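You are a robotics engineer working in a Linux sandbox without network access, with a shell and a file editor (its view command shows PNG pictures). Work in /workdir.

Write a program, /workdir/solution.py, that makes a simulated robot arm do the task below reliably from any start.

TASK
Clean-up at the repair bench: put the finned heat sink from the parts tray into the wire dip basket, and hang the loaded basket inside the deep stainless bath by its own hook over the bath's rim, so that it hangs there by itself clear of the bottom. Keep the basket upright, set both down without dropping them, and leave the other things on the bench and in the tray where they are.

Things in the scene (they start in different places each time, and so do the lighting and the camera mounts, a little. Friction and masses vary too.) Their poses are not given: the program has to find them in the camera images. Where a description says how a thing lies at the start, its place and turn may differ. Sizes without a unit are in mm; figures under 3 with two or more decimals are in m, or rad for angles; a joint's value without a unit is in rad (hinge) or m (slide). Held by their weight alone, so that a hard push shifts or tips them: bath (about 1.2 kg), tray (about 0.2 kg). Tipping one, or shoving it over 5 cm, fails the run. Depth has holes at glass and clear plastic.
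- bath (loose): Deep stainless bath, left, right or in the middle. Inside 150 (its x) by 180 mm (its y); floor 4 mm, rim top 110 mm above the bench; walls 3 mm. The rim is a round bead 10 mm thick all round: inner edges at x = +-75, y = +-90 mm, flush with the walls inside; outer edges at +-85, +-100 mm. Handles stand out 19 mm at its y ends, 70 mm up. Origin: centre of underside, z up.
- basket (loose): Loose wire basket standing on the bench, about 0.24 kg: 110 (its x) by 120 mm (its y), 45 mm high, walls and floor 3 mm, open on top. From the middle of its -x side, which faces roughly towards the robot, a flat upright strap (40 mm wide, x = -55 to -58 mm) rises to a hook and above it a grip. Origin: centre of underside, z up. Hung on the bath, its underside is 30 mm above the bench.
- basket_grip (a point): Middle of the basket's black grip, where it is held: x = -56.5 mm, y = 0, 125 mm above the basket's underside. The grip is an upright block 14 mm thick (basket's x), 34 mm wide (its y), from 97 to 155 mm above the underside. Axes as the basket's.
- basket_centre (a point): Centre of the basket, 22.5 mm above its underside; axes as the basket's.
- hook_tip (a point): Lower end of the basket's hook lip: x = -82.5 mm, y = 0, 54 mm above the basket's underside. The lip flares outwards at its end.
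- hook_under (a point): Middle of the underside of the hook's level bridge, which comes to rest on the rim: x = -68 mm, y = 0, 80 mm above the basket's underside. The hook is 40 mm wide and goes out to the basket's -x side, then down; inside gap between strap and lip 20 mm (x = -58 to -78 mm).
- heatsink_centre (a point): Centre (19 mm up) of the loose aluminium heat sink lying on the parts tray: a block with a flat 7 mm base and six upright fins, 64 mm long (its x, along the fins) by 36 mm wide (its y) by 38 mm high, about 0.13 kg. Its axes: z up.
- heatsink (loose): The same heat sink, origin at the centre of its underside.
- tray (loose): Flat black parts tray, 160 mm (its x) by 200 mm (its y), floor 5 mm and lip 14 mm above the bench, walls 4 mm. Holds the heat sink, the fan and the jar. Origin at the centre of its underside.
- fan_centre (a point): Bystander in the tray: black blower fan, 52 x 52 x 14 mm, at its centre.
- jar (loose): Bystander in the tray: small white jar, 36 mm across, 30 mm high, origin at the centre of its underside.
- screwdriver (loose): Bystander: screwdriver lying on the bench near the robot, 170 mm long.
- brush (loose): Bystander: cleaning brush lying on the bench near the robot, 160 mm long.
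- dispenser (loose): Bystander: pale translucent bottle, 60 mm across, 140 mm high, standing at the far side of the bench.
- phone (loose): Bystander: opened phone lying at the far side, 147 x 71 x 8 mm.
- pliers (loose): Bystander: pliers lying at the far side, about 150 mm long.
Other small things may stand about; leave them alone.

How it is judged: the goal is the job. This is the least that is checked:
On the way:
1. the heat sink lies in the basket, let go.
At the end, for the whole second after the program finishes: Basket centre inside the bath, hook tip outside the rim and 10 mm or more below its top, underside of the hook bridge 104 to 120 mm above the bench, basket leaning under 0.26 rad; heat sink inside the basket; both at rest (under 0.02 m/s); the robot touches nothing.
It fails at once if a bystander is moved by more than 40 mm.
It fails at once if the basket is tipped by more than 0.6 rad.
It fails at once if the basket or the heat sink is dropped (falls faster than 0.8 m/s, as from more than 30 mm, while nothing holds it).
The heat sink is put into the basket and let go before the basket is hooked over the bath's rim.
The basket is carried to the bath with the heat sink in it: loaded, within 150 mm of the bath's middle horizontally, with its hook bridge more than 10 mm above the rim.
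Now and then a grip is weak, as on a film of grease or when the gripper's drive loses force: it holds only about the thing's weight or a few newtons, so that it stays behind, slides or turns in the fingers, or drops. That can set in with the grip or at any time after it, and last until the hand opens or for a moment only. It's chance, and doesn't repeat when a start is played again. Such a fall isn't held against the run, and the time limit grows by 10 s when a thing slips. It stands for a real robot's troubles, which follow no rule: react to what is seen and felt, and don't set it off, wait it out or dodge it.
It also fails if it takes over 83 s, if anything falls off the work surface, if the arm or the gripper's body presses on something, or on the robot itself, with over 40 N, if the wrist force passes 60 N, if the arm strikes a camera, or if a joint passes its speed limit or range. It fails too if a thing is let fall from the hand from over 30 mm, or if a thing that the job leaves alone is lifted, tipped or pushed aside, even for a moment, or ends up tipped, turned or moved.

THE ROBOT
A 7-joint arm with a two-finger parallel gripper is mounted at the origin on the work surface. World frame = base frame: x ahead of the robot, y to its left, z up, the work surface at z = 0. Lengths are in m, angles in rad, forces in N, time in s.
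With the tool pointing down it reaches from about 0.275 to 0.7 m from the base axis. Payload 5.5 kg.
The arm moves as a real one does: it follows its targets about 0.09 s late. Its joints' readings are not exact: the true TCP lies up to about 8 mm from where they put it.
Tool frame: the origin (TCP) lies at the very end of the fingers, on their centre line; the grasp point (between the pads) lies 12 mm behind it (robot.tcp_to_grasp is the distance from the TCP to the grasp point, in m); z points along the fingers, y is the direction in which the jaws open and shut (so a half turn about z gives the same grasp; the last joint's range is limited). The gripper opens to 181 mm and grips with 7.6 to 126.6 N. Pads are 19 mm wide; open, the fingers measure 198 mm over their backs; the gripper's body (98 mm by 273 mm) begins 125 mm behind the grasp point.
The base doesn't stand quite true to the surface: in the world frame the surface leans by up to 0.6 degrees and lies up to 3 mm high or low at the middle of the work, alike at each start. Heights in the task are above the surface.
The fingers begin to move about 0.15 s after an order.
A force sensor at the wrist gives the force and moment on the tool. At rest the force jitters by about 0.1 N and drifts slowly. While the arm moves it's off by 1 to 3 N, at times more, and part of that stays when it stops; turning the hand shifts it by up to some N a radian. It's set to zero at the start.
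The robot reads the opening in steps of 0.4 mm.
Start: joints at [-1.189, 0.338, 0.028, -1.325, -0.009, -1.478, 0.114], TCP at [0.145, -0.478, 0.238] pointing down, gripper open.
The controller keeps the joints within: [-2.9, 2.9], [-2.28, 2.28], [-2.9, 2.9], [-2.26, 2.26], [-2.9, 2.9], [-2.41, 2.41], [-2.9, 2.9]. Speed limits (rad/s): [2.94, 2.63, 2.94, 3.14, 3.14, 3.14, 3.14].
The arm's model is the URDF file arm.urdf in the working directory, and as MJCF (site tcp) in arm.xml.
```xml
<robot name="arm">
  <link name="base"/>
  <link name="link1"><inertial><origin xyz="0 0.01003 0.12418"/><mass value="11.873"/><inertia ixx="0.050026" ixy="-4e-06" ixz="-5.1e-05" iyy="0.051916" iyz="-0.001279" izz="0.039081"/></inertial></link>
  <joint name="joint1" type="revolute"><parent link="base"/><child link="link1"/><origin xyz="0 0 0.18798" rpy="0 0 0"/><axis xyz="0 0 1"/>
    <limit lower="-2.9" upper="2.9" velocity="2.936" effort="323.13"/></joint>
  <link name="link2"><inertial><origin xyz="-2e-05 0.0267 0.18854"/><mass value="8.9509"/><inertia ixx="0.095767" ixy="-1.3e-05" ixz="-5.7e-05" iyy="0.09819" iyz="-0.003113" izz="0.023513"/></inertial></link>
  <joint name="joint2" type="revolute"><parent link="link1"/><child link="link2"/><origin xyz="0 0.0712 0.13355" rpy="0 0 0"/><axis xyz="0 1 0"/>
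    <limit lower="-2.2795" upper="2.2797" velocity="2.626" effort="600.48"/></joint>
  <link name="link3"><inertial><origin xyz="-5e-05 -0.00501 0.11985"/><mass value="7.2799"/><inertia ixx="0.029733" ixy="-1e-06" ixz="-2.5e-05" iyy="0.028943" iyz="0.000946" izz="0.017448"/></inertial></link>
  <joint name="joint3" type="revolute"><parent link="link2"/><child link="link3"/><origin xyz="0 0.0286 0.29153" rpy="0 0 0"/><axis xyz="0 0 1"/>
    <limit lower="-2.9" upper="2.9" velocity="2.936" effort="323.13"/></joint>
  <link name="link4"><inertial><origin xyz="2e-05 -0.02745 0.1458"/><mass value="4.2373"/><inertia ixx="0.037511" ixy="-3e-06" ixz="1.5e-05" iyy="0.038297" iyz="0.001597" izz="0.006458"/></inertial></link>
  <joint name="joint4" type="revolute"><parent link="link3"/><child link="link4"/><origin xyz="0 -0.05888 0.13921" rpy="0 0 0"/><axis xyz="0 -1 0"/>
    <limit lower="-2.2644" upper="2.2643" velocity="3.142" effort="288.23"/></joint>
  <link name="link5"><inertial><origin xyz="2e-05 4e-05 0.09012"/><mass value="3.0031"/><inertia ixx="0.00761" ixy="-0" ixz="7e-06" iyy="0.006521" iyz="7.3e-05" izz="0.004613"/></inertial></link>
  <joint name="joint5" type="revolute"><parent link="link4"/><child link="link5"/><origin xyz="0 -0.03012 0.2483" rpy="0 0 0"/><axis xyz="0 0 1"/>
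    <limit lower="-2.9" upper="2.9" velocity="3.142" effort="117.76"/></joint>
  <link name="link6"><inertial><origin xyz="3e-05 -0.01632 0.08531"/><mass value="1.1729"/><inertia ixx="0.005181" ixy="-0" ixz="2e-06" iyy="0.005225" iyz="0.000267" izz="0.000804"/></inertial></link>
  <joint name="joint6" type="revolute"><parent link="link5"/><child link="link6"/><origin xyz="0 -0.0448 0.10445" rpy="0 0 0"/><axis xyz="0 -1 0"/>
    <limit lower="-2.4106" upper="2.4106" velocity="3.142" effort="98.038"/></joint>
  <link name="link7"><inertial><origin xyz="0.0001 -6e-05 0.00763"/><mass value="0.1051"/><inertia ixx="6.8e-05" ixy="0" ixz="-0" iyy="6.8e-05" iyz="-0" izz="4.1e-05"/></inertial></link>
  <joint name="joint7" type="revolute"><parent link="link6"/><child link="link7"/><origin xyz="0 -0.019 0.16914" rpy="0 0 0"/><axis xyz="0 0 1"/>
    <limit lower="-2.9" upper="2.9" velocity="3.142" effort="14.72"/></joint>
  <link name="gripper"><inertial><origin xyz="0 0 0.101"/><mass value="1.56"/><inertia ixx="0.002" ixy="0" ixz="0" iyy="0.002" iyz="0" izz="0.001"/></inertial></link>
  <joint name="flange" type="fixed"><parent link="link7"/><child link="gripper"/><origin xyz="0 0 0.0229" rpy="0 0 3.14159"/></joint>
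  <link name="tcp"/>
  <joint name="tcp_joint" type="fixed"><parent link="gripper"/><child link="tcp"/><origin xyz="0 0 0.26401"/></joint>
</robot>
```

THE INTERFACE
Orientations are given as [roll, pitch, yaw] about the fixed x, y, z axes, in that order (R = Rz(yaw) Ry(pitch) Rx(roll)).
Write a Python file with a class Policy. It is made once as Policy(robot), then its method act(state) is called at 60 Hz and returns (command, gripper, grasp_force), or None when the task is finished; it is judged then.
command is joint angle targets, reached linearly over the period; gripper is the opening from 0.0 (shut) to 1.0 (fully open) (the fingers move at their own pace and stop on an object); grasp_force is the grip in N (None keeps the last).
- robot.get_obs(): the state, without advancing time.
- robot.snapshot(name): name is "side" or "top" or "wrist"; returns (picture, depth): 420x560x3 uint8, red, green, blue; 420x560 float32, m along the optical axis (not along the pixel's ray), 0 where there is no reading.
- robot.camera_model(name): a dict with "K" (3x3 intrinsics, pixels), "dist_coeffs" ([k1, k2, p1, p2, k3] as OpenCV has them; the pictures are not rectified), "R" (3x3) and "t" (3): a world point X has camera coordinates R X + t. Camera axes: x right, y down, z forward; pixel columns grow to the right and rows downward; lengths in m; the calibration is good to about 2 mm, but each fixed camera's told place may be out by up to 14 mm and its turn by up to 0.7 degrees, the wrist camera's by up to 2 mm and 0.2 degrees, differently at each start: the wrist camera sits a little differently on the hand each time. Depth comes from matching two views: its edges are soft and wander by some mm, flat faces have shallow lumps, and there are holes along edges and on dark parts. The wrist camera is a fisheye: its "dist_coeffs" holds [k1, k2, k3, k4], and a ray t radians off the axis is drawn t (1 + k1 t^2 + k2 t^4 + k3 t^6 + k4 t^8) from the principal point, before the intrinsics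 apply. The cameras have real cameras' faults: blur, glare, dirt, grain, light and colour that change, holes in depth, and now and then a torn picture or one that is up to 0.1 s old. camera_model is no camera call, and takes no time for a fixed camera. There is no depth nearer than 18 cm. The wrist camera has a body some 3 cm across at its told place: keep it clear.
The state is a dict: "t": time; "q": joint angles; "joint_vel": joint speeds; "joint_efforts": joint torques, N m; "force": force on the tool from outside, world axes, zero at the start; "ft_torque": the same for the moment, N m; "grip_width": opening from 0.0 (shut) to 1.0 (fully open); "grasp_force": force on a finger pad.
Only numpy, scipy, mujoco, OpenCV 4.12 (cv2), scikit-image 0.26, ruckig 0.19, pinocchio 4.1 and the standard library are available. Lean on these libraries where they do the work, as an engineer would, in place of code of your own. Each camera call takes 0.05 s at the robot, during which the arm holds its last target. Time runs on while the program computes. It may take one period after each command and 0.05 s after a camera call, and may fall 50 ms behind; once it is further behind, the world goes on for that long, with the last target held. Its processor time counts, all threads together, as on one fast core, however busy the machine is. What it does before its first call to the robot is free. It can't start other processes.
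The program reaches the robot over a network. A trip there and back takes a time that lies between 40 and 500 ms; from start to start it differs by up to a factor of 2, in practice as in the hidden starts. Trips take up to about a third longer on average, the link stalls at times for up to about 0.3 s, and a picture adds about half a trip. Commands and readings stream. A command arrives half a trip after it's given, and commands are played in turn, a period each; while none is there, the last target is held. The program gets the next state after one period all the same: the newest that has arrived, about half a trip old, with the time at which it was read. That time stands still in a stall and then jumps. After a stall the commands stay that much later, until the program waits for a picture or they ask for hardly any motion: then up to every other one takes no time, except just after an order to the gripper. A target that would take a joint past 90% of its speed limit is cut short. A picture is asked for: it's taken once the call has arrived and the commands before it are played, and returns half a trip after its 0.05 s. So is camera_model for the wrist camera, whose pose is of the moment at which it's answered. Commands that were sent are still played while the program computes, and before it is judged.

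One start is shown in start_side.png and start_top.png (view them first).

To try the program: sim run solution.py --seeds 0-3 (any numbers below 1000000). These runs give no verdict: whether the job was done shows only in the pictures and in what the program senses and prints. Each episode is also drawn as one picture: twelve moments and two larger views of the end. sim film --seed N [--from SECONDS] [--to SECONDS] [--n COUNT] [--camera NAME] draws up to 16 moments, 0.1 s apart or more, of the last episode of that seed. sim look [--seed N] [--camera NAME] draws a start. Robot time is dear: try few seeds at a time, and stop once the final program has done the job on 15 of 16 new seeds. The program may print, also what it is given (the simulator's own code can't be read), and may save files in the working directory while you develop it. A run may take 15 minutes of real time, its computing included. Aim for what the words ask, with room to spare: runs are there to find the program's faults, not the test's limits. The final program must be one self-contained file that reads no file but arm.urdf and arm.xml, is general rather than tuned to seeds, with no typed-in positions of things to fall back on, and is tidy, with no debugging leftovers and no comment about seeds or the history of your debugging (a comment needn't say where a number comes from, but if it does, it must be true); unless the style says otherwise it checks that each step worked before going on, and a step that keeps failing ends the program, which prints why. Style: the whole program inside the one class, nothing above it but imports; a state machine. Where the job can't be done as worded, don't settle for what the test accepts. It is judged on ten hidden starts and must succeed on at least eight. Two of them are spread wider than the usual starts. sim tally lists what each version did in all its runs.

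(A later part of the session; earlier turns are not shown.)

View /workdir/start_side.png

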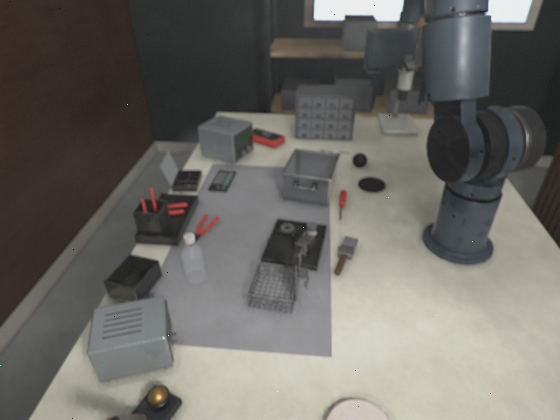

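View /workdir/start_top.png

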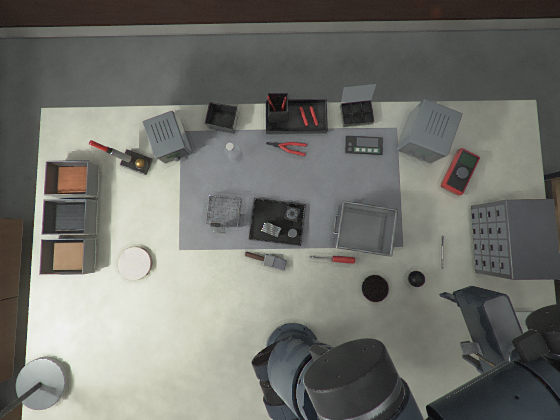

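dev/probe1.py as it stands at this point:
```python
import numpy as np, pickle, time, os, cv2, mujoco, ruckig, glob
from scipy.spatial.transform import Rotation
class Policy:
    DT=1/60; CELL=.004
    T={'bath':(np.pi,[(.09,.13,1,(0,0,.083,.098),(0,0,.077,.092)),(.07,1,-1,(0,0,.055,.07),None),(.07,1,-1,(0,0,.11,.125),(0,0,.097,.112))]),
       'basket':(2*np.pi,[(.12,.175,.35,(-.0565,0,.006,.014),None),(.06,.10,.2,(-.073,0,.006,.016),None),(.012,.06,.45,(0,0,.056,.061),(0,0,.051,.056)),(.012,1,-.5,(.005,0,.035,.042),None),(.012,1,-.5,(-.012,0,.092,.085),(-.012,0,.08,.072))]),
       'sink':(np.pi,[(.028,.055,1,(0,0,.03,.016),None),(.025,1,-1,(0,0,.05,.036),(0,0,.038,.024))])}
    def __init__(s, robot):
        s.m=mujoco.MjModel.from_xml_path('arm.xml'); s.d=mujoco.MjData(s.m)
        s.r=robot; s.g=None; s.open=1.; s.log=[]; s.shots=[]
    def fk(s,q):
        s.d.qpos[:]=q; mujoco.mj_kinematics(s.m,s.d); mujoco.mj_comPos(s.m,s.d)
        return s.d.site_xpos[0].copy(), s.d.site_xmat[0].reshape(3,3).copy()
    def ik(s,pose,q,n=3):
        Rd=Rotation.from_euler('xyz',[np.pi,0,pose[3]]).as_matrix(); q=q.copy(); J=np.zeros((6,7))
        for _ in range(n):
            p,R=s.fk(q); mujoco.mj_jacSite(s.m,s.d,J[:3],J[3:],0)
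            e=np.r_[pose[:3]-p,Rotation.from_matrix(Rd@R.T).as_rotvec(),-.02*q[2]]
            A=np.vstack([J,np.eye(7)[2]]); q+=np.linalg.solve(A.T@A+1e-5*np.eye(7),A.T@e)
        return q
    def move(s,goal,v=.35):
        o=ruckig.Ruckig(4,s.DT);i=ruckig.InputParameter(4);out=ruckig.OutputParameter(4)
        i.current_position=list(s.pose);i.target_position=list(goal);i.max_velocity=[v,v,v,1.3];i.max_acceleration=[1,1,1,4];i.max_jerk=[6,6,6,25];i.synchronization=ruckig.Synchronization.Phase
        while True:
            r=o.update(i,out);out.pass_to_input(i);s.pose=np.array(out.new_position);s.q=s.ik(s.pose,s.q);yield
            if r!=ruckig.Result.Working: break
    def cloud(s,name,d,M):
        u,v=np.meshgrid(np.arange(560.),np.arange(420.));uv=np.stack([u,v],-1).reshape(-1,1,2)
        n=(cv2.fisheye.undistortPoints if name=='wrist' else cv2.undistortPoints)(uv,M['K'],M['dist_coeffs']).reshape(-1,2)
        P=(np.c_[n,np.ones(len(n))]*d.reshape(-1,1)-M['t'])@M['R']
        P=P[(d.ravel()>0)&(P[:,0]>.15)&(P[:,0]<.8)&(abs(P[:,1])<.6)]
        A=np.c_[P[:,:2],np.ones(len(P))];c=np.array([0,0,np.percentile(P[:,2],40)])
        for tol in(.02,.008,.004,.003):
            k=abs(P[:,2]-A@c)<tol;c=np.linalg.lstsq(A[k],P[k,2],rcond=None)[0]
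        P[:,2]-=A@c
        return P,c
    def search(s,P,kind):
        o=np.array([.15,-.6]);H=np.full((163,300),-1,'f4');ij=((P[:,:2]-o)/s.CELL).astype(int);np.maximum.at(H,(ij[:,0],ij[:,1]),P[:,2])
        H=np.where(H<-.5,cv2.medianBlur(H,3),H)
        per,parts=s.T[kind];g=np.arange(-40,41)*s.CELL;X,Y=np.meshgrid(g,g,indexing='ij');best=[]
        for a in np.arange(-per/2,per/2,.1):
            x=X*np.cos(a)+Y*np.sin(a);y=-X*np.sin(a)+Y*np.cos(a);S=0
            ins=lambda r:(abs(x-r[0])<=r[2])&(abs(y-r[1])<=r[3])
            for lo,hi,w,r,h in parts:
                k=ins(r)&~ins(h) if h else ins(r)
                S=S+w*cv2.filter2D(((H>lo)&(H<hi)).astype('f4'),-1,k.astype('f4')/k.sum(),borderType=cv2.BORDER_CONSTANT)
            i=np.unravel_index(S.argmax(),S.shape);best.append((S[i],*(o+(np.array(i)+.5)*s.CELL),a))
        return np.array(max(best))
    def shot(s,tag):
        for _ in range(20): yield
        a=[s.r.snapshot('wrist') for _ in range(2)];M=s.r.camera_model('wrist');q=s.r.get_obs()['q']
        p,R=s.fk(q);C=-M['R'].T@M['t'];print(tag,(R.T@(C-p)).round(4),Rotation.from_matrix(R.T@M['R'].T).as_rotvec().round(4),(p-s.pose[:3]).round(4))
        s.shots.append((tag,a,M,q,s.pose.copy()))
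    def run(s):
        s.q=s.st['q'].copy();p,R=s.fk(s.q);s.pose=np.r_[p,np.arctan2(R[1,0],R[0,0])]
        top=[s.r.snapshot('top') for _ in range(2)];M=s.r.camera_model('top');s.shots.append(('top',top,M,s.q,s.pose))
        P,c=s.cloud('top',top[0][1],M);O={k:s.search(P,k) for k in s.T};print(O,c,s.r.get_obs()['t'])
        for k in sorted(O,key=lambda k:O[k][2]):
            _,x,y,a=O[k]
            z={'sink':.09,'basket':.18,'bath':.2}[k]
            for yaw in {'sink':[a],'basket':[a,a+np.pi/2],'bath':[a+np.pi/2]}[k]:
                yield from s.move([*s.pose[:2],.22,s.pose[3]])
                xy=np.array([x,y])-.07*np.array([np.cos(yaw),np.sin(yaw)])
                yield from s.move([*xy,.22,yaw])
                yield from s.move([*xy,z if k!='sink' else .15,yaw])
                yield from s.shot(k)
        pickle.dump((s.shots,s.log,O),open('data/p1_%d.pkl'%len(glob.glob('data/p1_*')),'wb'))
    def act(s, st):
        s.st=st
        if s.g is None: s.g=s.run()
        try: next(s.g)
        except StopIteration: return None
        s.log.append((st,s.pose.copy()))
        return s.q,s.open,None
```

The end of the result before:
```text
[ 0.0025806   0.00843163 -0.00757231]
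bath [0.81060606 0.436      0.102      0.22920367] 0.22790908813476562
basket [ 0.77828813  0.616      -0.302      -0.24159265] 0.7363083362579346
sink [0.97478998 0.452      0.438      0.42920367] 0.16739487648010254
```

```bash
cd /workdir; sed -i "s/\[a,a+np.pi\/2\],'bath':\[a+np.pi\/2\]/[a,a+np.pi\/2*np.sign(y)],'bath':[a+np.pi\/2*np.sign(y)]/" dev/probe1.py; sed -i "s/'data\/p1_%d.pkl'%len(glob.glob('data\/p1_\*'))/'data\/p1_%d.pkl'%int(1000*O['bath'][1]+1e4*abs(O['sink'][2]))/" dev/probe1.py; sim run dev/probe1.py --seeds 1-3; ls data
```

```text
seed 1: ran (20.02 s, 1.11 s of it while the program computed)
  peaks (forces smoothed over 0.04 s; joint_speed as a share of its limit): {'wrist_N': 2.32, 'joint_speed': 0.64}
  printed:
    {'bath': array([0.81060606, 0.436     , 0.102     , 0.22920367]), 'basket': array([ 0.77828813,  0.616     , -0.302     , -0.24159265]), 'sink': array([0.97478998, 0.452     , 0.438     , 0.42920367])} [ 0.0025806   0.00843163 -0.00757231] 1.6
    basket [ 0.0791 -0.0007 -0.2449] [-0.1719 -0.1726  1.563 ] [ 0.0004 -0.0001  0.001 ]
    basket [ 0.0791 -0.0007 -0.2449] [-0.1719 -0.1726  1.563 ] [0.     0.0001 0.    ]
    bath [ 0.0791 -0.0007 -0.2449] [-0.1719 -0.1726  1.563 ] [-0.0003 -0.0001 -0.0001]
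    sink [ 0.0791 -0.0007 -0.2449] [-0.1719 -0.1726  1.563 ] [-0.0001  0.0002 -0.0002]
seed 2: ran (21.06 s, 1.2 s of it while the program computed)
  peaks (forces smoothed over 0.04 s; joint_speed as a share of its limit): {'wrist_N': 2.21, 'joint_speed': 0.58}
  printed:
    {'bath': array([ 0.78106153,  0.548     ,  0.35      , -0.17079633]), 'basket': array([ 0.78440261,  0.5       , -0.07      , -0.84159265]), 'sink': array([ 0.9915967 ,  0.628     , -0.274     ,  0.52920367])} [ 1.04406893e-02 -2.46138324e-05  5.10539538e-03] 1.7417
    sink [ 0.0791 -0.0007 -0.2449] [-0.1719 -0.1726  1.563 ] [0.     0.0001 0.0001]
    basket [ 0.0791 -0.0007 -0.2449] [-0.1719 -0.1726  1.563 ] [-0.0003  0.     -0.0003]
    basket [ 0.0791 -0.0007 -0.2449] [-0.1719 -0.1726  1.563 ] [ 0.0001  0.0002 -0.0005]
    bath [ 0.0791 -0.0007 -0.2449] [-0.1719 -0.1726  1.563 ] [ 0.0001  0.0003 -0.0001]
seed 3: ran (17.1 s, 1.2 s of it while the program computed)
  peaks (forces smoothed over 0.04 s; joint_speed as a share of its limit): {'wrist_N': 2.39, 'joint_speed': 0.45}
  printed:
    {'bath': array([ 0.74637681,  0.548     , -0.034     ,  0.02920367]), 'basket': array([ 0.69843763,  0.472     , -0.394     , -0.34159265]), 'sink': array([ 0.97478998,  0.456     ,  0.406     , -0.17079633])} [ 0.00323476 -0.00966087  0.00575896] 1.5667
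    basket [ 0.0791 -0.0007 -0.2449] [-0.1719 -0.1726  1.563 ] [-0.0003 -0.0002  0.0001]
    basket [ 0.0791 -0.0007 -0.2449] [-0.1719 -0.1726  1.563 ] [ 0.0001  0.     -0.0003]
    bath [ 0.0791 -0.0007 -0.2449] [-0.1719 -0.1726  1.563 ] [ 0.      0.0005 -0.0003]
    sink [ 0.0791 -0.0007 -0.2449] [-0.1719 -0.1726  1.563 ] [ 0.0003 -0.0003  0.0001]
seed 1 drawn, picture: /workdir/pics/film_4_1.png
seed 2 drawn, picture: /workdir/pics/film_4_2.png
seed 3 drawn, picture: /workdir/pics/film_4_3.png
3 run
p0.pkl
p1_3287.pkl
p1_4608.pkl
p1_4816.pkl
```

```bash
cd /workdir; cat > dev/v1.py <<'E'
import sys,pickle,glob;sys.path.insert(0,'dev')
from probe1 import *
s=Policy(None);rows=[]
for f in sorted(glob.glob('data/p1_*')):
    shots,log,O=pickle.load(open(f,'rb'));a=[];b=[]
    for tag,ims,M,q,pose in sorted(shots[1:],key=lambda x:x[0]):
        im,d=ims[0];P,c=s.cloud('wrist',d,M);print(tag,c.round(4),(c@[*pose[:2],1]).round(4),s.search(P,tag).round(3),O[tag].round(3))
        u,v=np.meshgrid(np.arange(560.),np.arange(420.));uv=np.stack([u,v],-1).reshape(-1,1,2)
        n=cv2.fisheye.undistortPoints(uv,M['K'],M['dist_coeffs']).reshape(-1,2)
        P=(np.c_[n,np.ones(len(n))]*d.reshape(-1,1)-M['t'])@M['R'];z=(P[:,2]-P[:,:2]@c[:2]-c[2]).reshape(420,560)
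        h=cv2.applyColorMap(np.clip((z+.01)/(.07 if tag=='sink' else .17)*255,0,255).astype('u1'),cv2.COLORMAP_TURBO);h[d==0]=0
        cr=lambda x:cv2.resize(x[105:245,200:360],None,fx=3,fy=3,interpolation=0)
        a.append(cr(im[...,::-1]));b.append(cr(h))
    rows+=[np.hstack(a),np.hstack(b)]
cv2.imwrite('m.png',np.vstack(rows[:4]));cv2.imwrite('m2.png',np.vstack(rows[4:]))
E
python dev/v1.py
```

View /workdir/m.png

View /workdir/pics/film_4_1.png

```text
basket [-0.0063 -0.0002  0.0003] -0.0025 [ 0.742  0.48  -0.074 -0.842] [ 0.784  0.5   -0.07  -0.842]
basket [-0.0042  0.0003  0.0001] -0.0022 [ 0.677  0.484 -0.07  -0.842] [ 0.784  0.5   -0.07  -0.842]
bath [-0.0025 -0.0081  0.0005] -0.0031 [ 0.928  0.536  0.342 -0.171] [ 0.781  0.548  0.35  -0.171]
sink [-0.0053  0.003   0.0003] -0.0036 [ 0.794  0.612 -0.274  0.529] [ 0.992  0.628 -0.274  0.529]
basket [-0.0031  0.0091  0.0027] -0.0019 [ 0.659  0.468 -0.378 -0.242] [ 0.698  0.472 -0.394 -0.342]
basket [0.0002 0.0055 0.0005] -0.0012 [ 0.709  0.468 -0.382 -0.242] [ 0.698  0.472 -0.394 -0.342]
bath [-0.0023  0.0004 -0.0001] -0.0013 [ 0.959  0.544 -0.03   0.029] [ 0.746  0.548 -0.034  0.029]
sink [-0.0028 -0.0072  0.0003] -0.0038 [ 0.739  0.456  0.414 -0.271] [ 0.975  0.456  0.406 -0.171]
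basket [-0.0047  0.0047 -0.0008] -0.0048 [ 0.689  0.62  -0.314 -0.242] [ 0.778  0.616 -0.302 -0.242]
basket [-0.0021  0.003  -0.0024] -0.0045 [ 0.752  0.62  -0.318 -0.242] [ 0.778  0.616 -0.302 -0.242]
bath [-0.006  -0.0038 -0.0019] -0.0047 [0.949 0.44  0.082 0.229] [0.811 0.436 0.102 0.229]
sink [-0.0054 -0.0103 -0.0013] -0.0076 [0.838 0.456 0.41  0.329] [0.975 0.452 0.438 0.429]
```

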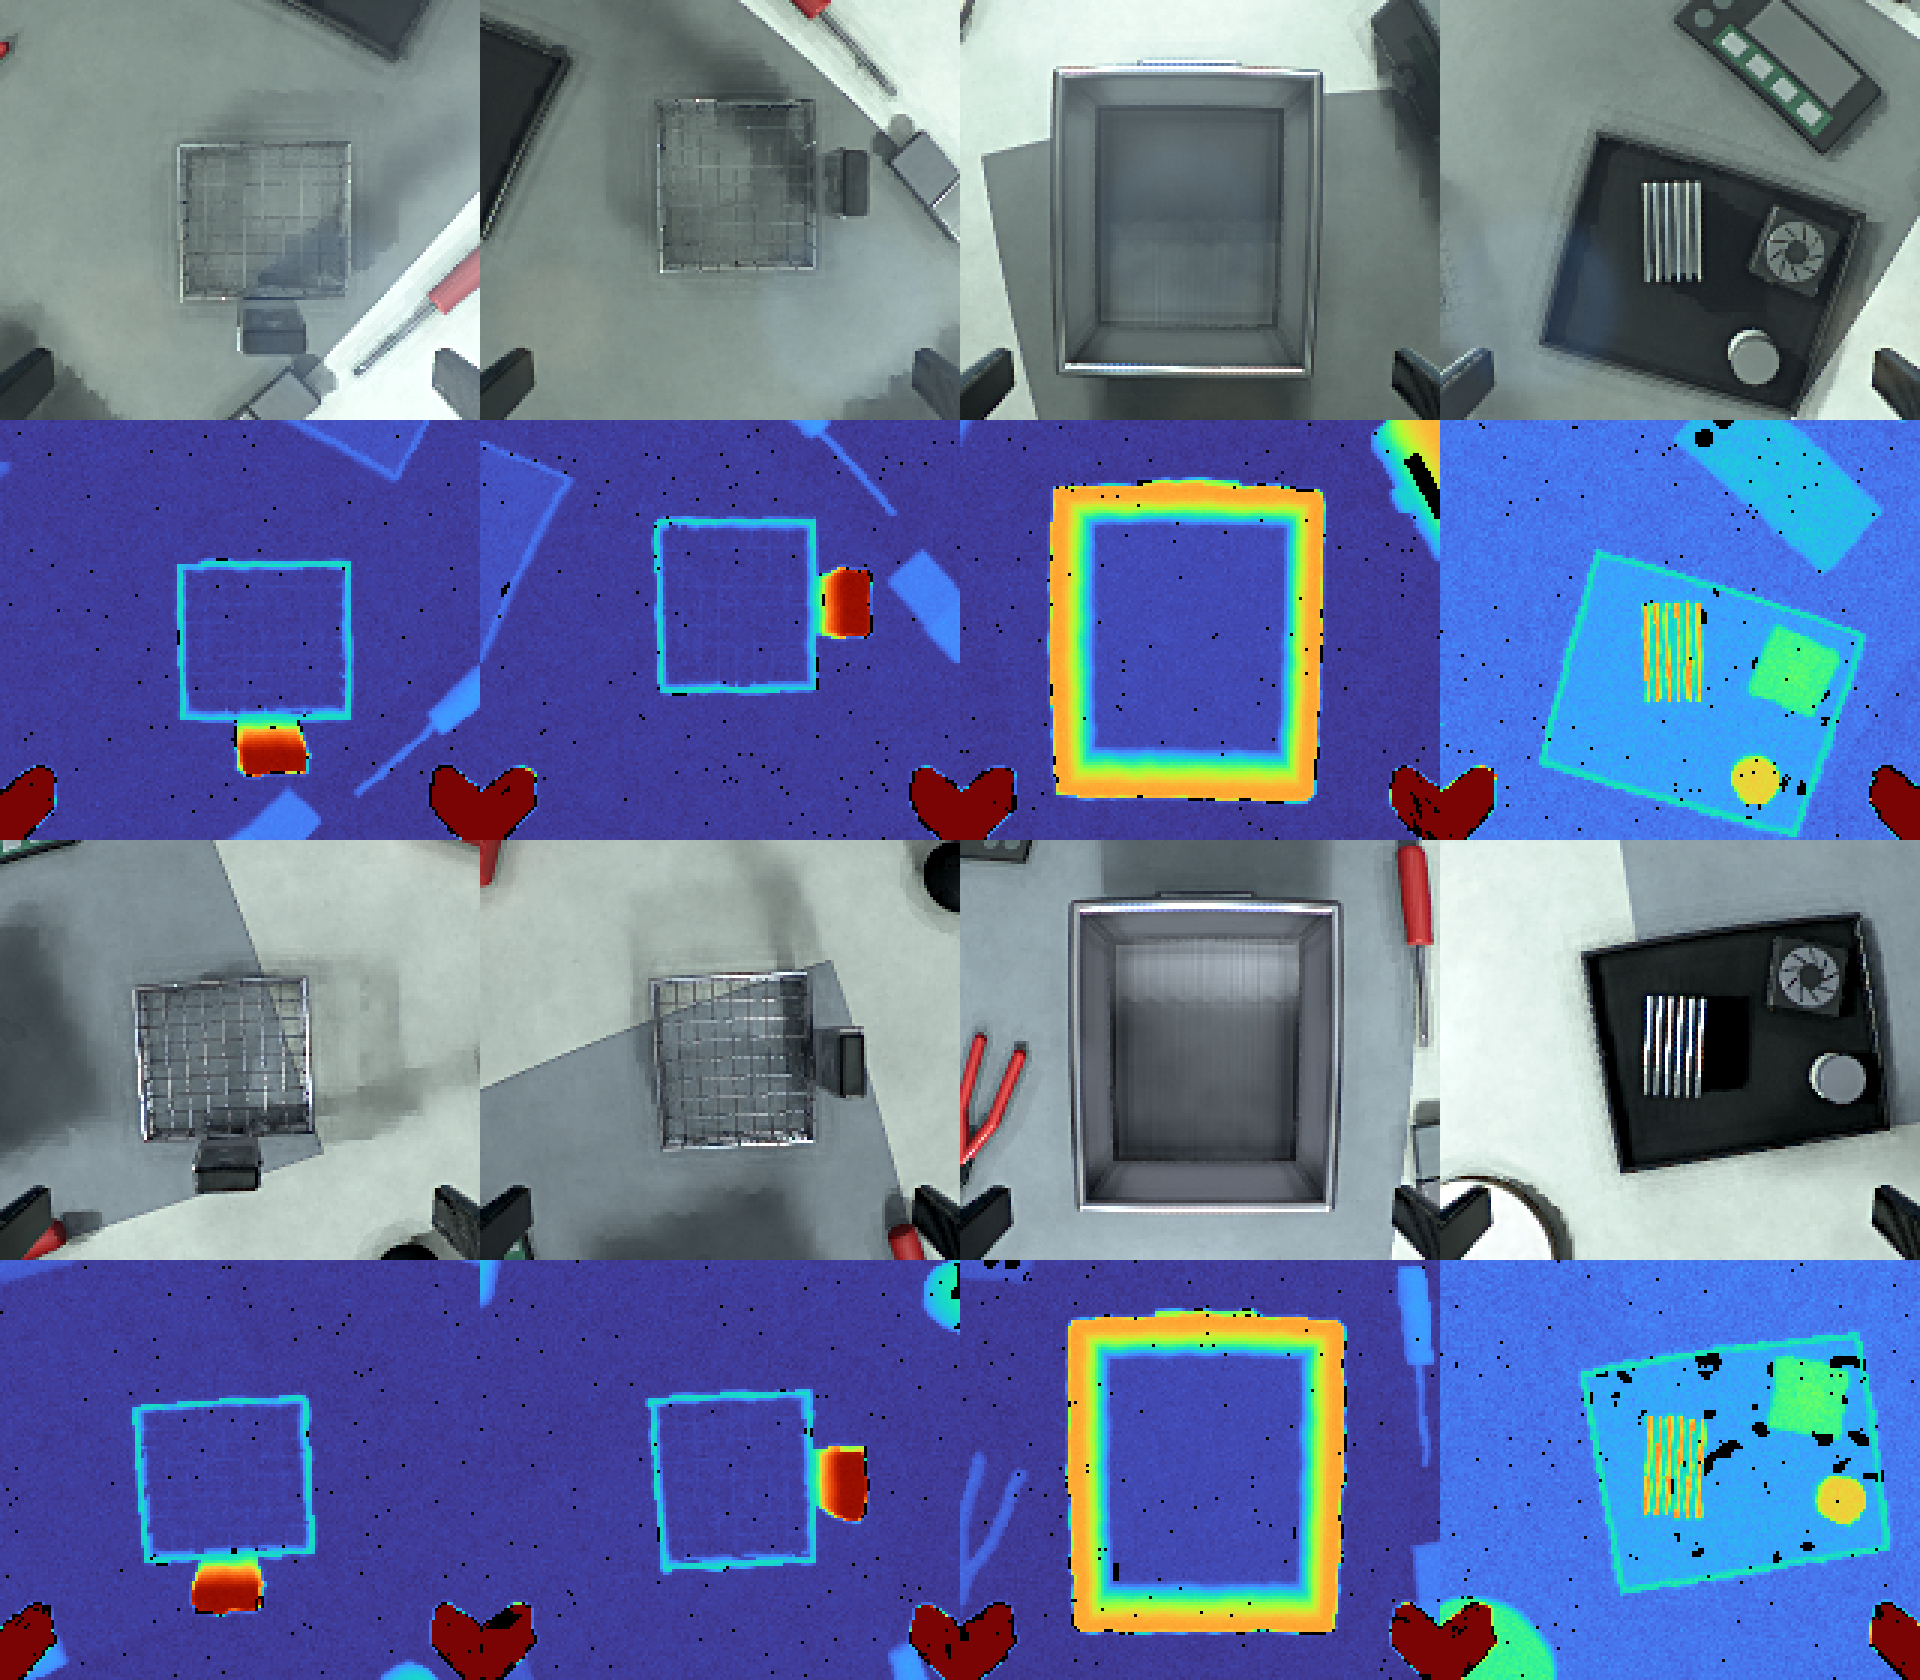

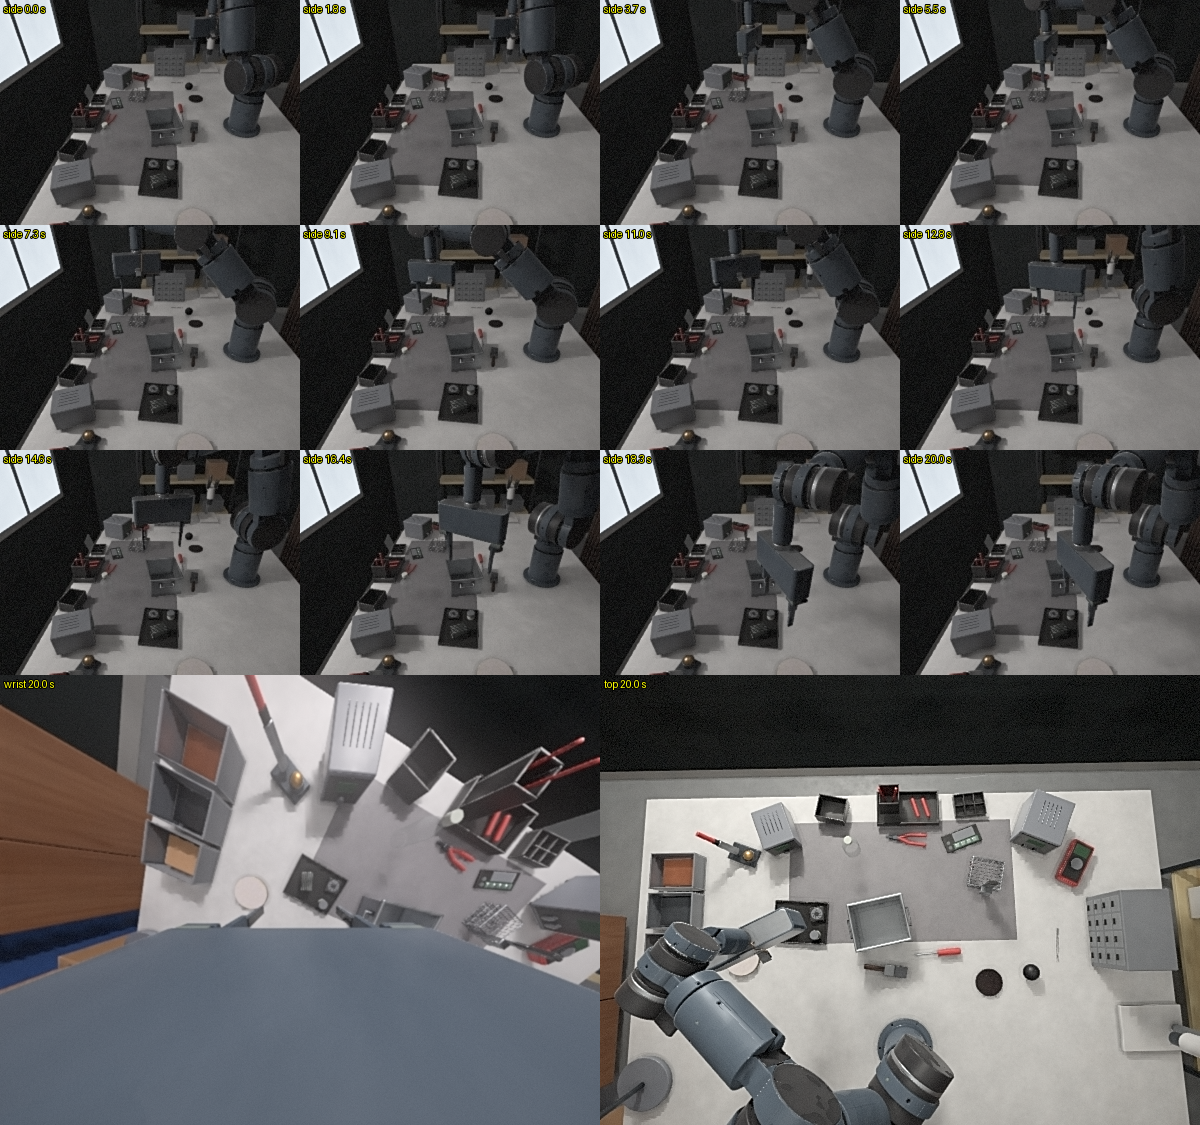

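```bash
cd /workdir; cat > dev/v2.py <<'E'
import sys,pickle,glob;sys.path.insert(0,'dev')
from probe1 import *
from scipy.optimize import least_squares
np.set_printoptions(precision=4,suppress=True,linewidth=150)
s=Policy(None)
def box(P,c,h):
    q=abs(P-c)-h;return np.linalg.norm(np.maximum(q,0),axis=1)+np.minimum(q.max(1),0)
def basket(P):
    d=np.maximum(abs(P[:,0])-.0535,abs(P[:,1])-.0585)
    return np.min([np.hypot(d,P[:,2]-.0435),abs(box(P,(-.0565,0,.126),(.007,.017,.029))),box(P,(-.0565,0,.07),(.0,.02,.027)),box(P,(-.069,0,.083),(.011,.02,.0))],0)
def bath(P):
    d=np.maximum(abs(P[:,0])-.08,abs(P[:,1])-.095)
    return abs(np.minimum(np.hypot(d,P[:,2]-.105)-.005,np.hypot(d+.0035,np.maximum(P[:,2]-.105,0))-.0015))
def loc(P,x): return (P-x[:3])@Rotation.from_euler('xyz',x[3:]).as_matrix()
pl=[]
for f in sorted(glob.glob('data/p1_*')):
    shots,log,O=pickle.load(open(f,'rb'));row=[]
    P,c=s.cloud('top',shots[0][1][0][1],shots[0][2]);k=(P[:,0]>.55);print(f,'max far',np.sort(P[k,2])[-30])
    for tag,ims,M,q,pose in sorted(shots[1:],key=lambda x:x[0]):
      for im,d in ims:
        P,c=s.cloud('wrist',d,M);g=s.search(P,tag);x=np.array([g[1],g[2],0,0,0,g[3]])
        P=P[(P[:,2]>.02)&(np.hypot(*(P[:,:2]-x[:2]).T)<.14)]
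        if tag=='sink':
            L=loc(P,x);Q=P[(abs(L[:,0])<.042)&(abs(L[:,1])<.028)&(P[:,2]>.028)];print(tag,np.array(cv2.minAreaRect(Q[:,:2].astype('f4')*1000)[:2]).ravel(),cv2.minAreaRect(Q[:,:2].astype('f4')*1000)[2],Q.mean(0),np.percentile(Q[:,2],[50,75,90,98]));continue
        F=globals()[tag];t=time.time()
        for dof in([0,1,5],range(6)):
          for gate in(.012,.005):
            Q=P[F(loc(P,x))<gate]
            def r(v): y=x.copy();y[list(dof)]=v;return F(loc(Q,y))
            x[list(dof)]=least_squares(r,x[list(dof)],loss='soft_l1',f_scale=.0015,x_scale=np.array([1,1,1,15,15,15])[list(dof)],max_nfev=20).x
          print(tag,x,len(Q),np.median(r(x[list(dof)])).round(4),round(time.time()-t,2))
      if tag!='sink':
        L=loc(P,x);img=np.zeros((500,640,3),'u1')
        for p in L[(abs(L[:,1])<(.015 if tag=='basket' else .06))]: cv2.circle(img,(int(320+p[0]*3000),int(499-p[2]*3000)),1,(255,255,255))
        for xx in ([-.055,.055,-.0635,-.0495] if tag=='basket' else [-.085,-.075,.075,.085]): img[:,int(320+xx*3000),2]=255
        for zz in ([.045,.155] if tag=='basket' else [.11]): img[int(499-zz*3000),:,2]=255
        row.append(img)
    pl.append(np.hstack(row))
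cv2.imwrite('m.png',np.vstack(pl))
E
python dev/v2.py
```

View /workdir/m.png

```text
data/p1_3287.pkl max far 0.1389905246135006
basket [ 0.4804 -0.0738  0.      0.      0.     -0.8341] 621 0.0011 0.04
basket [ 0.4805 -0.0736 -0.0014  0.005   0.0016 -0.832 ] 658 0.001 0.08
basket [ 0.4802 -0.0736  0.      0.      0.     -0.8271] 644 0.0011 0.03
basket [ 0.4804 -0.0737 -0.0014 -0.0007 -0.0005 -0.8266] 676 0.0011 0.08
basket [ 0.4826 -0.0718  0.      0.      0.     -0.8246] 628 0.001 0.03
basket [ 0.4825 -0.0718 -0.0011 -0.0009  0.0011 -0.823 ] 650 0.001 0.08
basket [ 0.4827 -0.0719  0.      0.      0.     -0.8259] 622 0.0011 0.03
basket [ 0.4827 -0.0718 -0.0013  0.      0.001  -0.8255] 656 0.0011 0.07
bath [ 0.5366  0.3421  0.      0.      0.     -0.1853] 4282 0.0004 0.01
bath [ 0.5364  0.3421 -0.001   0.0001  0.0023 -0.1853] 4297 0.0004 0.02
bath [ 0.5363  0.342   0.      0.      0.     -0.1844] 4295 0.0005 0.01
bath [ 0.5361  0.342  -0.001  -0.0003  0.0028 -0.1844] 4305 0.0004 0.02
sink [ 609.993  -277.8689   63.6751   35.4627] 30.4687557220459 [ 0.6115 -0.2767  0.0359] [0.0364 0.0386 0.0399 0.0406]
sink [ 611.7121 -277.6038   65.1814   36.0126] 32.66366958618164 [ 0.6119 -0.2771  0.0362] [0.0367 0.0387 0.04   0.0409]
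data/p1_4608.pkl max far 0.13916272311700348
basket [ 0.4671 -0.3803  0.      0.      0.     -0.2849] 653 0.0011 0.03
basket [ 0.467  -0.3805 -0.001  -0.0049  0.0008 -0.2825] 681 0.0012 0.08
basket [ 0.4678 -0.3808  0.      0.      0.     -0.2879] 625 0.001 0.03
basket [ 0.4679 -0.381  -0.0008 -0.0042 -0.0014 -0.286 ] 646 0.001 0.07
basket [ 0.4672 -0.3812  0.      0.      0.     -0.2849] 634 0.0011 0.03
basket [ 0.4671 -0.3811 -0.0012  0.002   0.0015 -0.2852] 673 0.0012 0.08
basket [ 0.4669 -0.3813  0.      0.      0.     -0.2852] 633 0.0011 0.03
basket [ 0.467  -0.3812 -0.001   0.0019 -0.0004 -0.2857] 656 0.0011 0.07
bath [ 0.545  -0.0285  0.      0.      0.      0.0303] 4360 0.0005 0.01
bath [ 0.5449 -0.0287 -0.0012 -0.0018  0.0017  0.0302] 4362 0.0004 0.03
bath [ 0.5453 -0.0284  0.      0.      0.      0.0308] 4353 0.0004 0.01
bath [ 0.5451 -0.0286 -0.0012 -0.0023  0.0015  0.0307] 4361 0.0004 0.03
sink [457.0296 410.3357  36.7865  64.6087] 76.76888275146484 [0.4566 0.4112 0.0367] [0.0373 0.0394 0.0402 0.0415]
sink [456.8364 410.3385  36.2648  65.4361] 77.1313705444336 [0.4573 0.4113 0.0359] [0.0362 0.0389 0.0402 0.0414]
data/p1_4816.pkl max far 0.1423276398639804
basket [ 0.6189 -0.3161  0.      0.      0.     -0.2101] 592 0.0009 0.03
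basket [ 0.6185 -0.3163 -0.0007 -0.0036  0.0045 -0.2084] 609 0.0011 0.07
basket [ 0.6187 -0.3162  0.      0.      0.     -0.2109] 581 0.001 0.03
basket [ 0.6185 -0.3163 -0.0007 -0.0043  0.0023 -0.2087] 603 0.0011 0.07
basket [ 0.6202 -0.3168  0.      0.      0.     -0.2014] 593 0.001 0.03
basket [ 0.6199 -0.3165 -0.0005  0.0044  0.0036 -0.203 ] 610 0.0011 0.08
basket [ 0.6202 -0.3171  0.      0.      0.     -0.2013] 602 0.001 0.03
basket [ 0.62   -0.317  -0.0008  0.0008  0.0032 -0.2021] 624 0.0012 0.07
bath [0.4402 0.0801 0.     0.     0.     0.1939] 4254 0.0005 0.02
bath [ 0.44    0.0802 -0.0004  0.0013  0.0032  0.1938] 4257 0.0005 0.03
bath [0.4404 0.0801 0.     0.     0.     0.1935] 4312 0.0005 0.02
bath [ 0.4401  0.0801 -0.0004  0.0004  0.003   0.1934] 4312 0.0005 0.04
sink [457.3546 413.9126  65.8223  36.8322] 23.215911865234375 [0.4587 0.4126 0.0364] [0.0371 0.0393 0.0404 0.0414]
sink [457.0945 414.1292  65.4268  37.9633] 21.522050857543945 [0.4588 0.4125 0.0362] [0.0367 0.0393 0.0405 0.0416]
```

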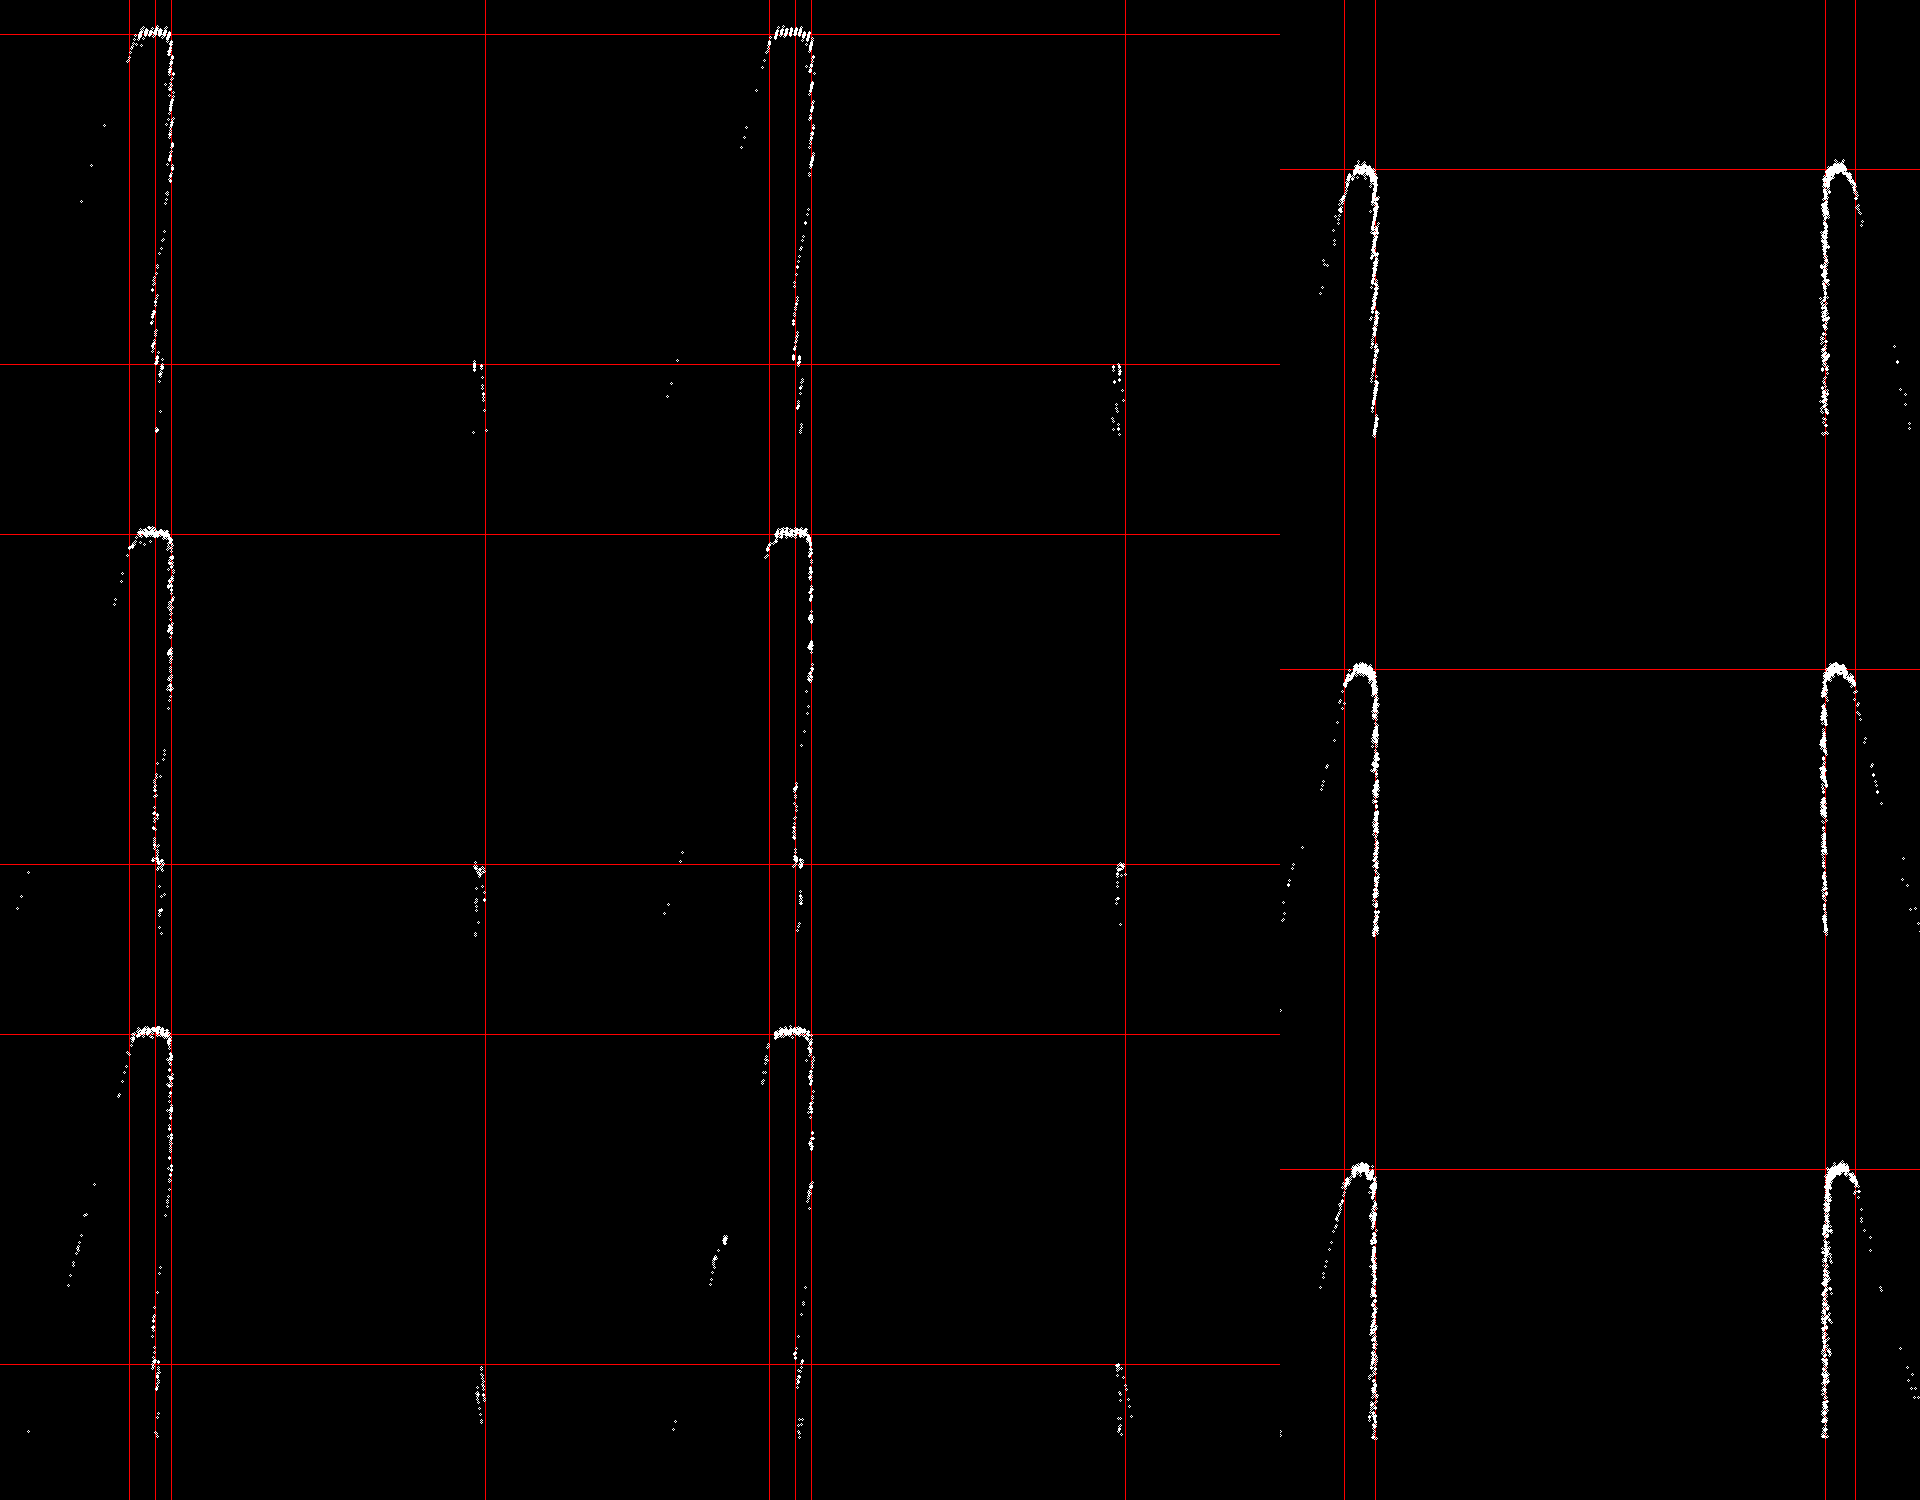

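```bash
cd /workdir; cat > dev/v3.py <<'E'
import sys,pickle,glob;sys.path.insert(0,'dev')
from probe1 import *
np.set_printoptions(precision=4,suppress=True,linewidth=150)
s=Policy(None)
shots,log,O=pickle.load(open('data/p1_4816.pkl','rb'))
tag,ims,M,q,pose=shots[3];d=ims[0][1]
u,v=np.meshgrid(np.arange(560.),np.arange(420.));uv=np.stack([u,v],-1).reshape(-1,1,2)
n=cv2.fisheye.undistortPoints(uv,M['K'],M['dist_coeffs']).reshape(-1,2)
P=((np.c_[n,np.ones(len(n))]*d.reshape(-1,1)-M['t'])@M['R'])[d.ravel()>0];p,R=s.fk(q);L=(P-p)@R
for z in np.arange(0,-.13,-.01):
    k=L[(L[:,2]<z)&(L[:,2]>z-.01)&(abs(L[:,0])<.05)&(L[:,1]>0)&(L[:,1]<.16)]
    if len(k)>3:print(round(z,2),len(k),np.percentile(k[:,0],[3,97]),np.percentile(k[:,1],[3,97]))
for st,pose in log[150:420:5]:
    print(st['t'],pose,(s.fk(st['q'])[0]-pose[:3])*1000,st['force'].round(1))
E
python dev/v3.py
```

```text
0.0 26 [-0.014   0.0088] [0.0894 0.0972]
-0.01 35 [-0.0291  0.0091] [0.0891 0.1108]
-0.02 45 [-0.015   0.0093] [0.0894 0.0984]
-0.03 58 [-0.0084  0.0089] [0.089  0.1011]
-0.04 45 [-0.0072  0.0092] [0.0893 0.1046]
-0.05 52 [-0.0102  0.0094] [0.0893 0.1003]
-0.06 71 [-0.0077  0.0108] [0.0892 0.1009]
-0.07 63 [-0.0073  0.01  ] [0.0896 0.0944]
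4.0917 [ 0.548  -0.2853  0.1912 -0.2416] [-0.4413  1.7944 25.3747] [ 1.6  5.4 -0.4]
4.1833 [ 0.548  -0.2853  0.1832 -0.2416] [ 2.5218  0.5245 30.6443] [2.9 4.2 1.9]
4.25 [ 0.548  -0.2853  0.1803 -0.2416] [ 2.1193  0.5039 27.0976] [2.  4.3 0.4]
4.35 [ 0.548  -0.2853  0.18   -0.2416] [ 0.6772  0.5735 14.9291] [2.4 4.8 0.1]
4.4333 [ 0.548  -0.2853  0.18   -0.2416] [-0.0952  0.7053  6.217 ] [ 2.2  4.6 -0.8]
4.5083 [ 0.548  -0.2853  0.18   -0.2416] [-0.4518  0.6592  2.1246] [ 2.1  5.  -0.9]
4.5917 [ 0.548  -0.2853  0.18   -0.2416] [-0.0093  0.2032  1.3211] [2.5 4.6 0.1]
4.6833 [ 0.548  -0.2853  0.18   -0.2416] [ 0.2675 -0.0339  1.2954] [ 2.1  4.8 -0.1]
5.4583 [ 0.548  -0.2853  0.181  -0.2416] [ 0.3097 -0.0532 -0.4471] [2.4 4.6 0.5]
5.5417 [ 0.548  -0.2853  0.1861 -0.2416] [-0.1835  0.1515 -6.1591] [2.5 5.  0.3]
5.625 [ 0.548  -0.2853  0.1957 -0.2416] [ -0.2972   0.199  -15.9824] [2.1 4.9 0.1]
5.7167 [ 0.548  -0.2853  0.2067 -0.2416] [ -0.2938   0.2007 -26.9711] [2.  4.9 0.2]
5.8 [ 0.548  -0.2853  0.2156 -0.2416] [ -2.884    1.2866 -34.0364] [ 1.7  5.1 -2.3]
5.875 [ 0.548  -0.2853  0.2195 -0.2416] [ -3.239    1.4322 -30.1084] [ 1.6  5.  -0.7]
5.9583 [ 0.548  -0.2853  0.22   -0.2416] [ -1.5237   0.7149 -19.1976] [ 1.5  4.6 -0.4]
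6.05 [ 0.5482 -0.2852  0.22   -0.244 ] [-0.743   0.2523 -8.5579] [2.7 4.3 1.6]
6.125 [ 0.5491 -0.2846  0.22   -0.2609] [-1.0809 -0.5356 -3.5036] [2.3 5.1 0.9]
6.2 [ 0.5514 -0.2832  0.22   -0.3037] [-3.4784 -1.8867 -2.1036] [1.8 5.2 0.4]
6.2833 [ 0.5552 -0.2809  0.22   -0.3742] [-7.8372 -3.9535 -2.0879] [ 1.8  5.  -0.4]
6.375 [ 0.5603 -0.2778  0.22   -0.4693] [-12.5907  -7.2107  -1.1009] [ 1.3  5.2 -0.6]
6.4583 [ 0.5661 -0.2743  0.22   -0.5763] [-16.5494 -11.1862   1.1667] [ 1.7  4.2 -0.3]
6.5417 [ 0.5719 -0.2708  0.22   -0.6847] [-19.0246 -13.5917   2.5184] [1.5 4.5 0.3]
6.6167 [ 0.5778 -0.2673  0.22   -0.793 ] [-20.525  -14.7055   2.6897] [ 1.5  4.  -0.5]
6.7083 [ 0.5836 -0.2637  0.22   -0.9013] [-20.0579 -14.4161   2.3126] [0.4 1.2 1.6]
6.775 [ 0.5895 -0.2602  0.22   -1.0097] [-21.1434 -15.0237   1.9977] [ 1.1  3.2 -0.6]
6.875 [ 0.5953 -0.2567  0.22   -1.118 ] [-19.9166 -14.2355   1.7797] [2.4 2.  0.1]
6.95 [ 0.6011 -0.2531  0.22   -1.2263] [-20.469  -14.5947   1.8047] [-0.3  2.1  0.4]
7.0417 [ 0.607  -0.2496  0.22   -1.3347] [-20.3132 -14.6988   1.57  ] [ 1.9  1.6 -0.4]
7.125 [ 0.6128 -0.2461  0.22   -1.443 ] [-21.7309 -15.2401   1.6543] [-0.3  1.9  1. ]
7.2083 [ 0.6187 -0.2426  0.22   -1.551 ] [-21.6912 -15.4843   2.2045] [-0.4  0.3 -0.6]
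7.3 [ 0.6241 -0.2393  0.22   -1.6515] [-20.4805 -14.8961   2.2451] [-0.3 -1.3 -0.8]
7.3833 [ 0.6283 -0.2367  0.22   -1.7308] [-18.923  -13.9175   2.081 ] [-1.6 -0.7  0.1]
7.4333 [ 0.6311 -0.235   0.22   -1.7824] [-18.2095 -13.486    2.0432] [-0.7 -0.3  0.3]
7.5417 [ 0.6324 -0.2342  0.22   -1.8068] [-12.0268  -9.8402   1.9894] [-2.3 -0.7  0.4]
7.6167 [ 0.6327 -0.234   0.22   -1.8123] [-7.7406 -7.3392  1.7009] [-2.4 -0.8 -0.7]
7.7083 [ 0.6327 -0.234   0.2199 -1.8124] [-3.7271 -4.9281  1.2141] [-1.7 -0.7  0.2]
7.8 [ 0.6327 -0.234   0.2176 -1.8124] [-1.6487 -3.6367  3.013 ] [-2.6 -0.9  0.8]
7.8583 [ 0.6327 -0.234   0.2104 -1.8124] [-1.1886 -3.205  10.1406] [-2.5 -1.  -0.3]
7.9667 [ 0.6327 -0.234   0.1998 -1.8124] [-0.8984 -2.3122 20.8367] [-2.  -1.1  0.2]
8.0417 [ 0.6327 -0.234   0.1893 -1.8124] [-0.2255 -1.784  30.9086] [-4.  -0.8  2.6]
8.1 [ 0.6327 -0.234   0.1822 -1.8124] [ 1.5833 -1.7514 33.3641] [-2.4 -0.9  2.2]
8.2167 [ 0.6327 -0.234   0.1801 -1.8124] [ 0.4678 -0.9483 19.3395] [-2.3  0.  -1.7]
8.2917 [ 0.6327 -0.234   0.18   -1.8124] [-0.4375 -0.6379  9.8697] [-3.4 -0.5  0.2]
8.375 [ 0.6327 -0.234   0.18   -1.8124] [-1.0822 -0.4417  2.335 ] [-2.9 -0.9 -0.1]
8.45 [ 0.6327 -0.234   0.18   -1.8124] [-0.9968 -0.3797 -0.6394] [-2.3 -0.7 -1.3]
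8.5417 [ 0.6327 -0.234   0.18   -1.8124] [-0.1305 -0.4014 -0.6857] [-2.7 -0.6 -0.3]
9.3667 [ 0.6327 -0.234   0.18   -1.8124] [ 0.0027  0.1007 -0.0292] [-2.5 -0.8  0.2]
9.4333 [ 0.6327 -0.234   0.1816 -1.8124] [ 0.0026  0.1012 -1.5801] [-2.5 -0.7  0.1]
9.5333 [ 0.6327 -0.234   0.1877 -1.8124] [-0.0005  0.1032 -7.7372] [-2.8 -0.9  0. ]
9.6083 [ 0.6327 -0.234   0.1979 -1.8124] [ -0.0019   0.1017 -17.9362] [-2.6 -0.7  0.2]
9.7 [ 0.6327 -0.234   0.2088 -1.8124] [ -0.4073   0.2368 -28.6641] [-1.4 -1.1 -1.3]
9.775 [ 0.6327 -0.234   0.2168 -1.8124] [ -2.7565   0.8964 -31.6369] [-3.8 -1.  -1.6]
9.8583 [ 0.6327 -0.234   0.2197 -1.8124] [ -1.502    0.5273 -21.6338] [-2.3 -1.2  0.4]
9.95 [ 0.6327 -0.234   0.22   -1.8124] [ 0.2944  0.0153 -9.2488] [-2.3 -1.1  0. ]
```

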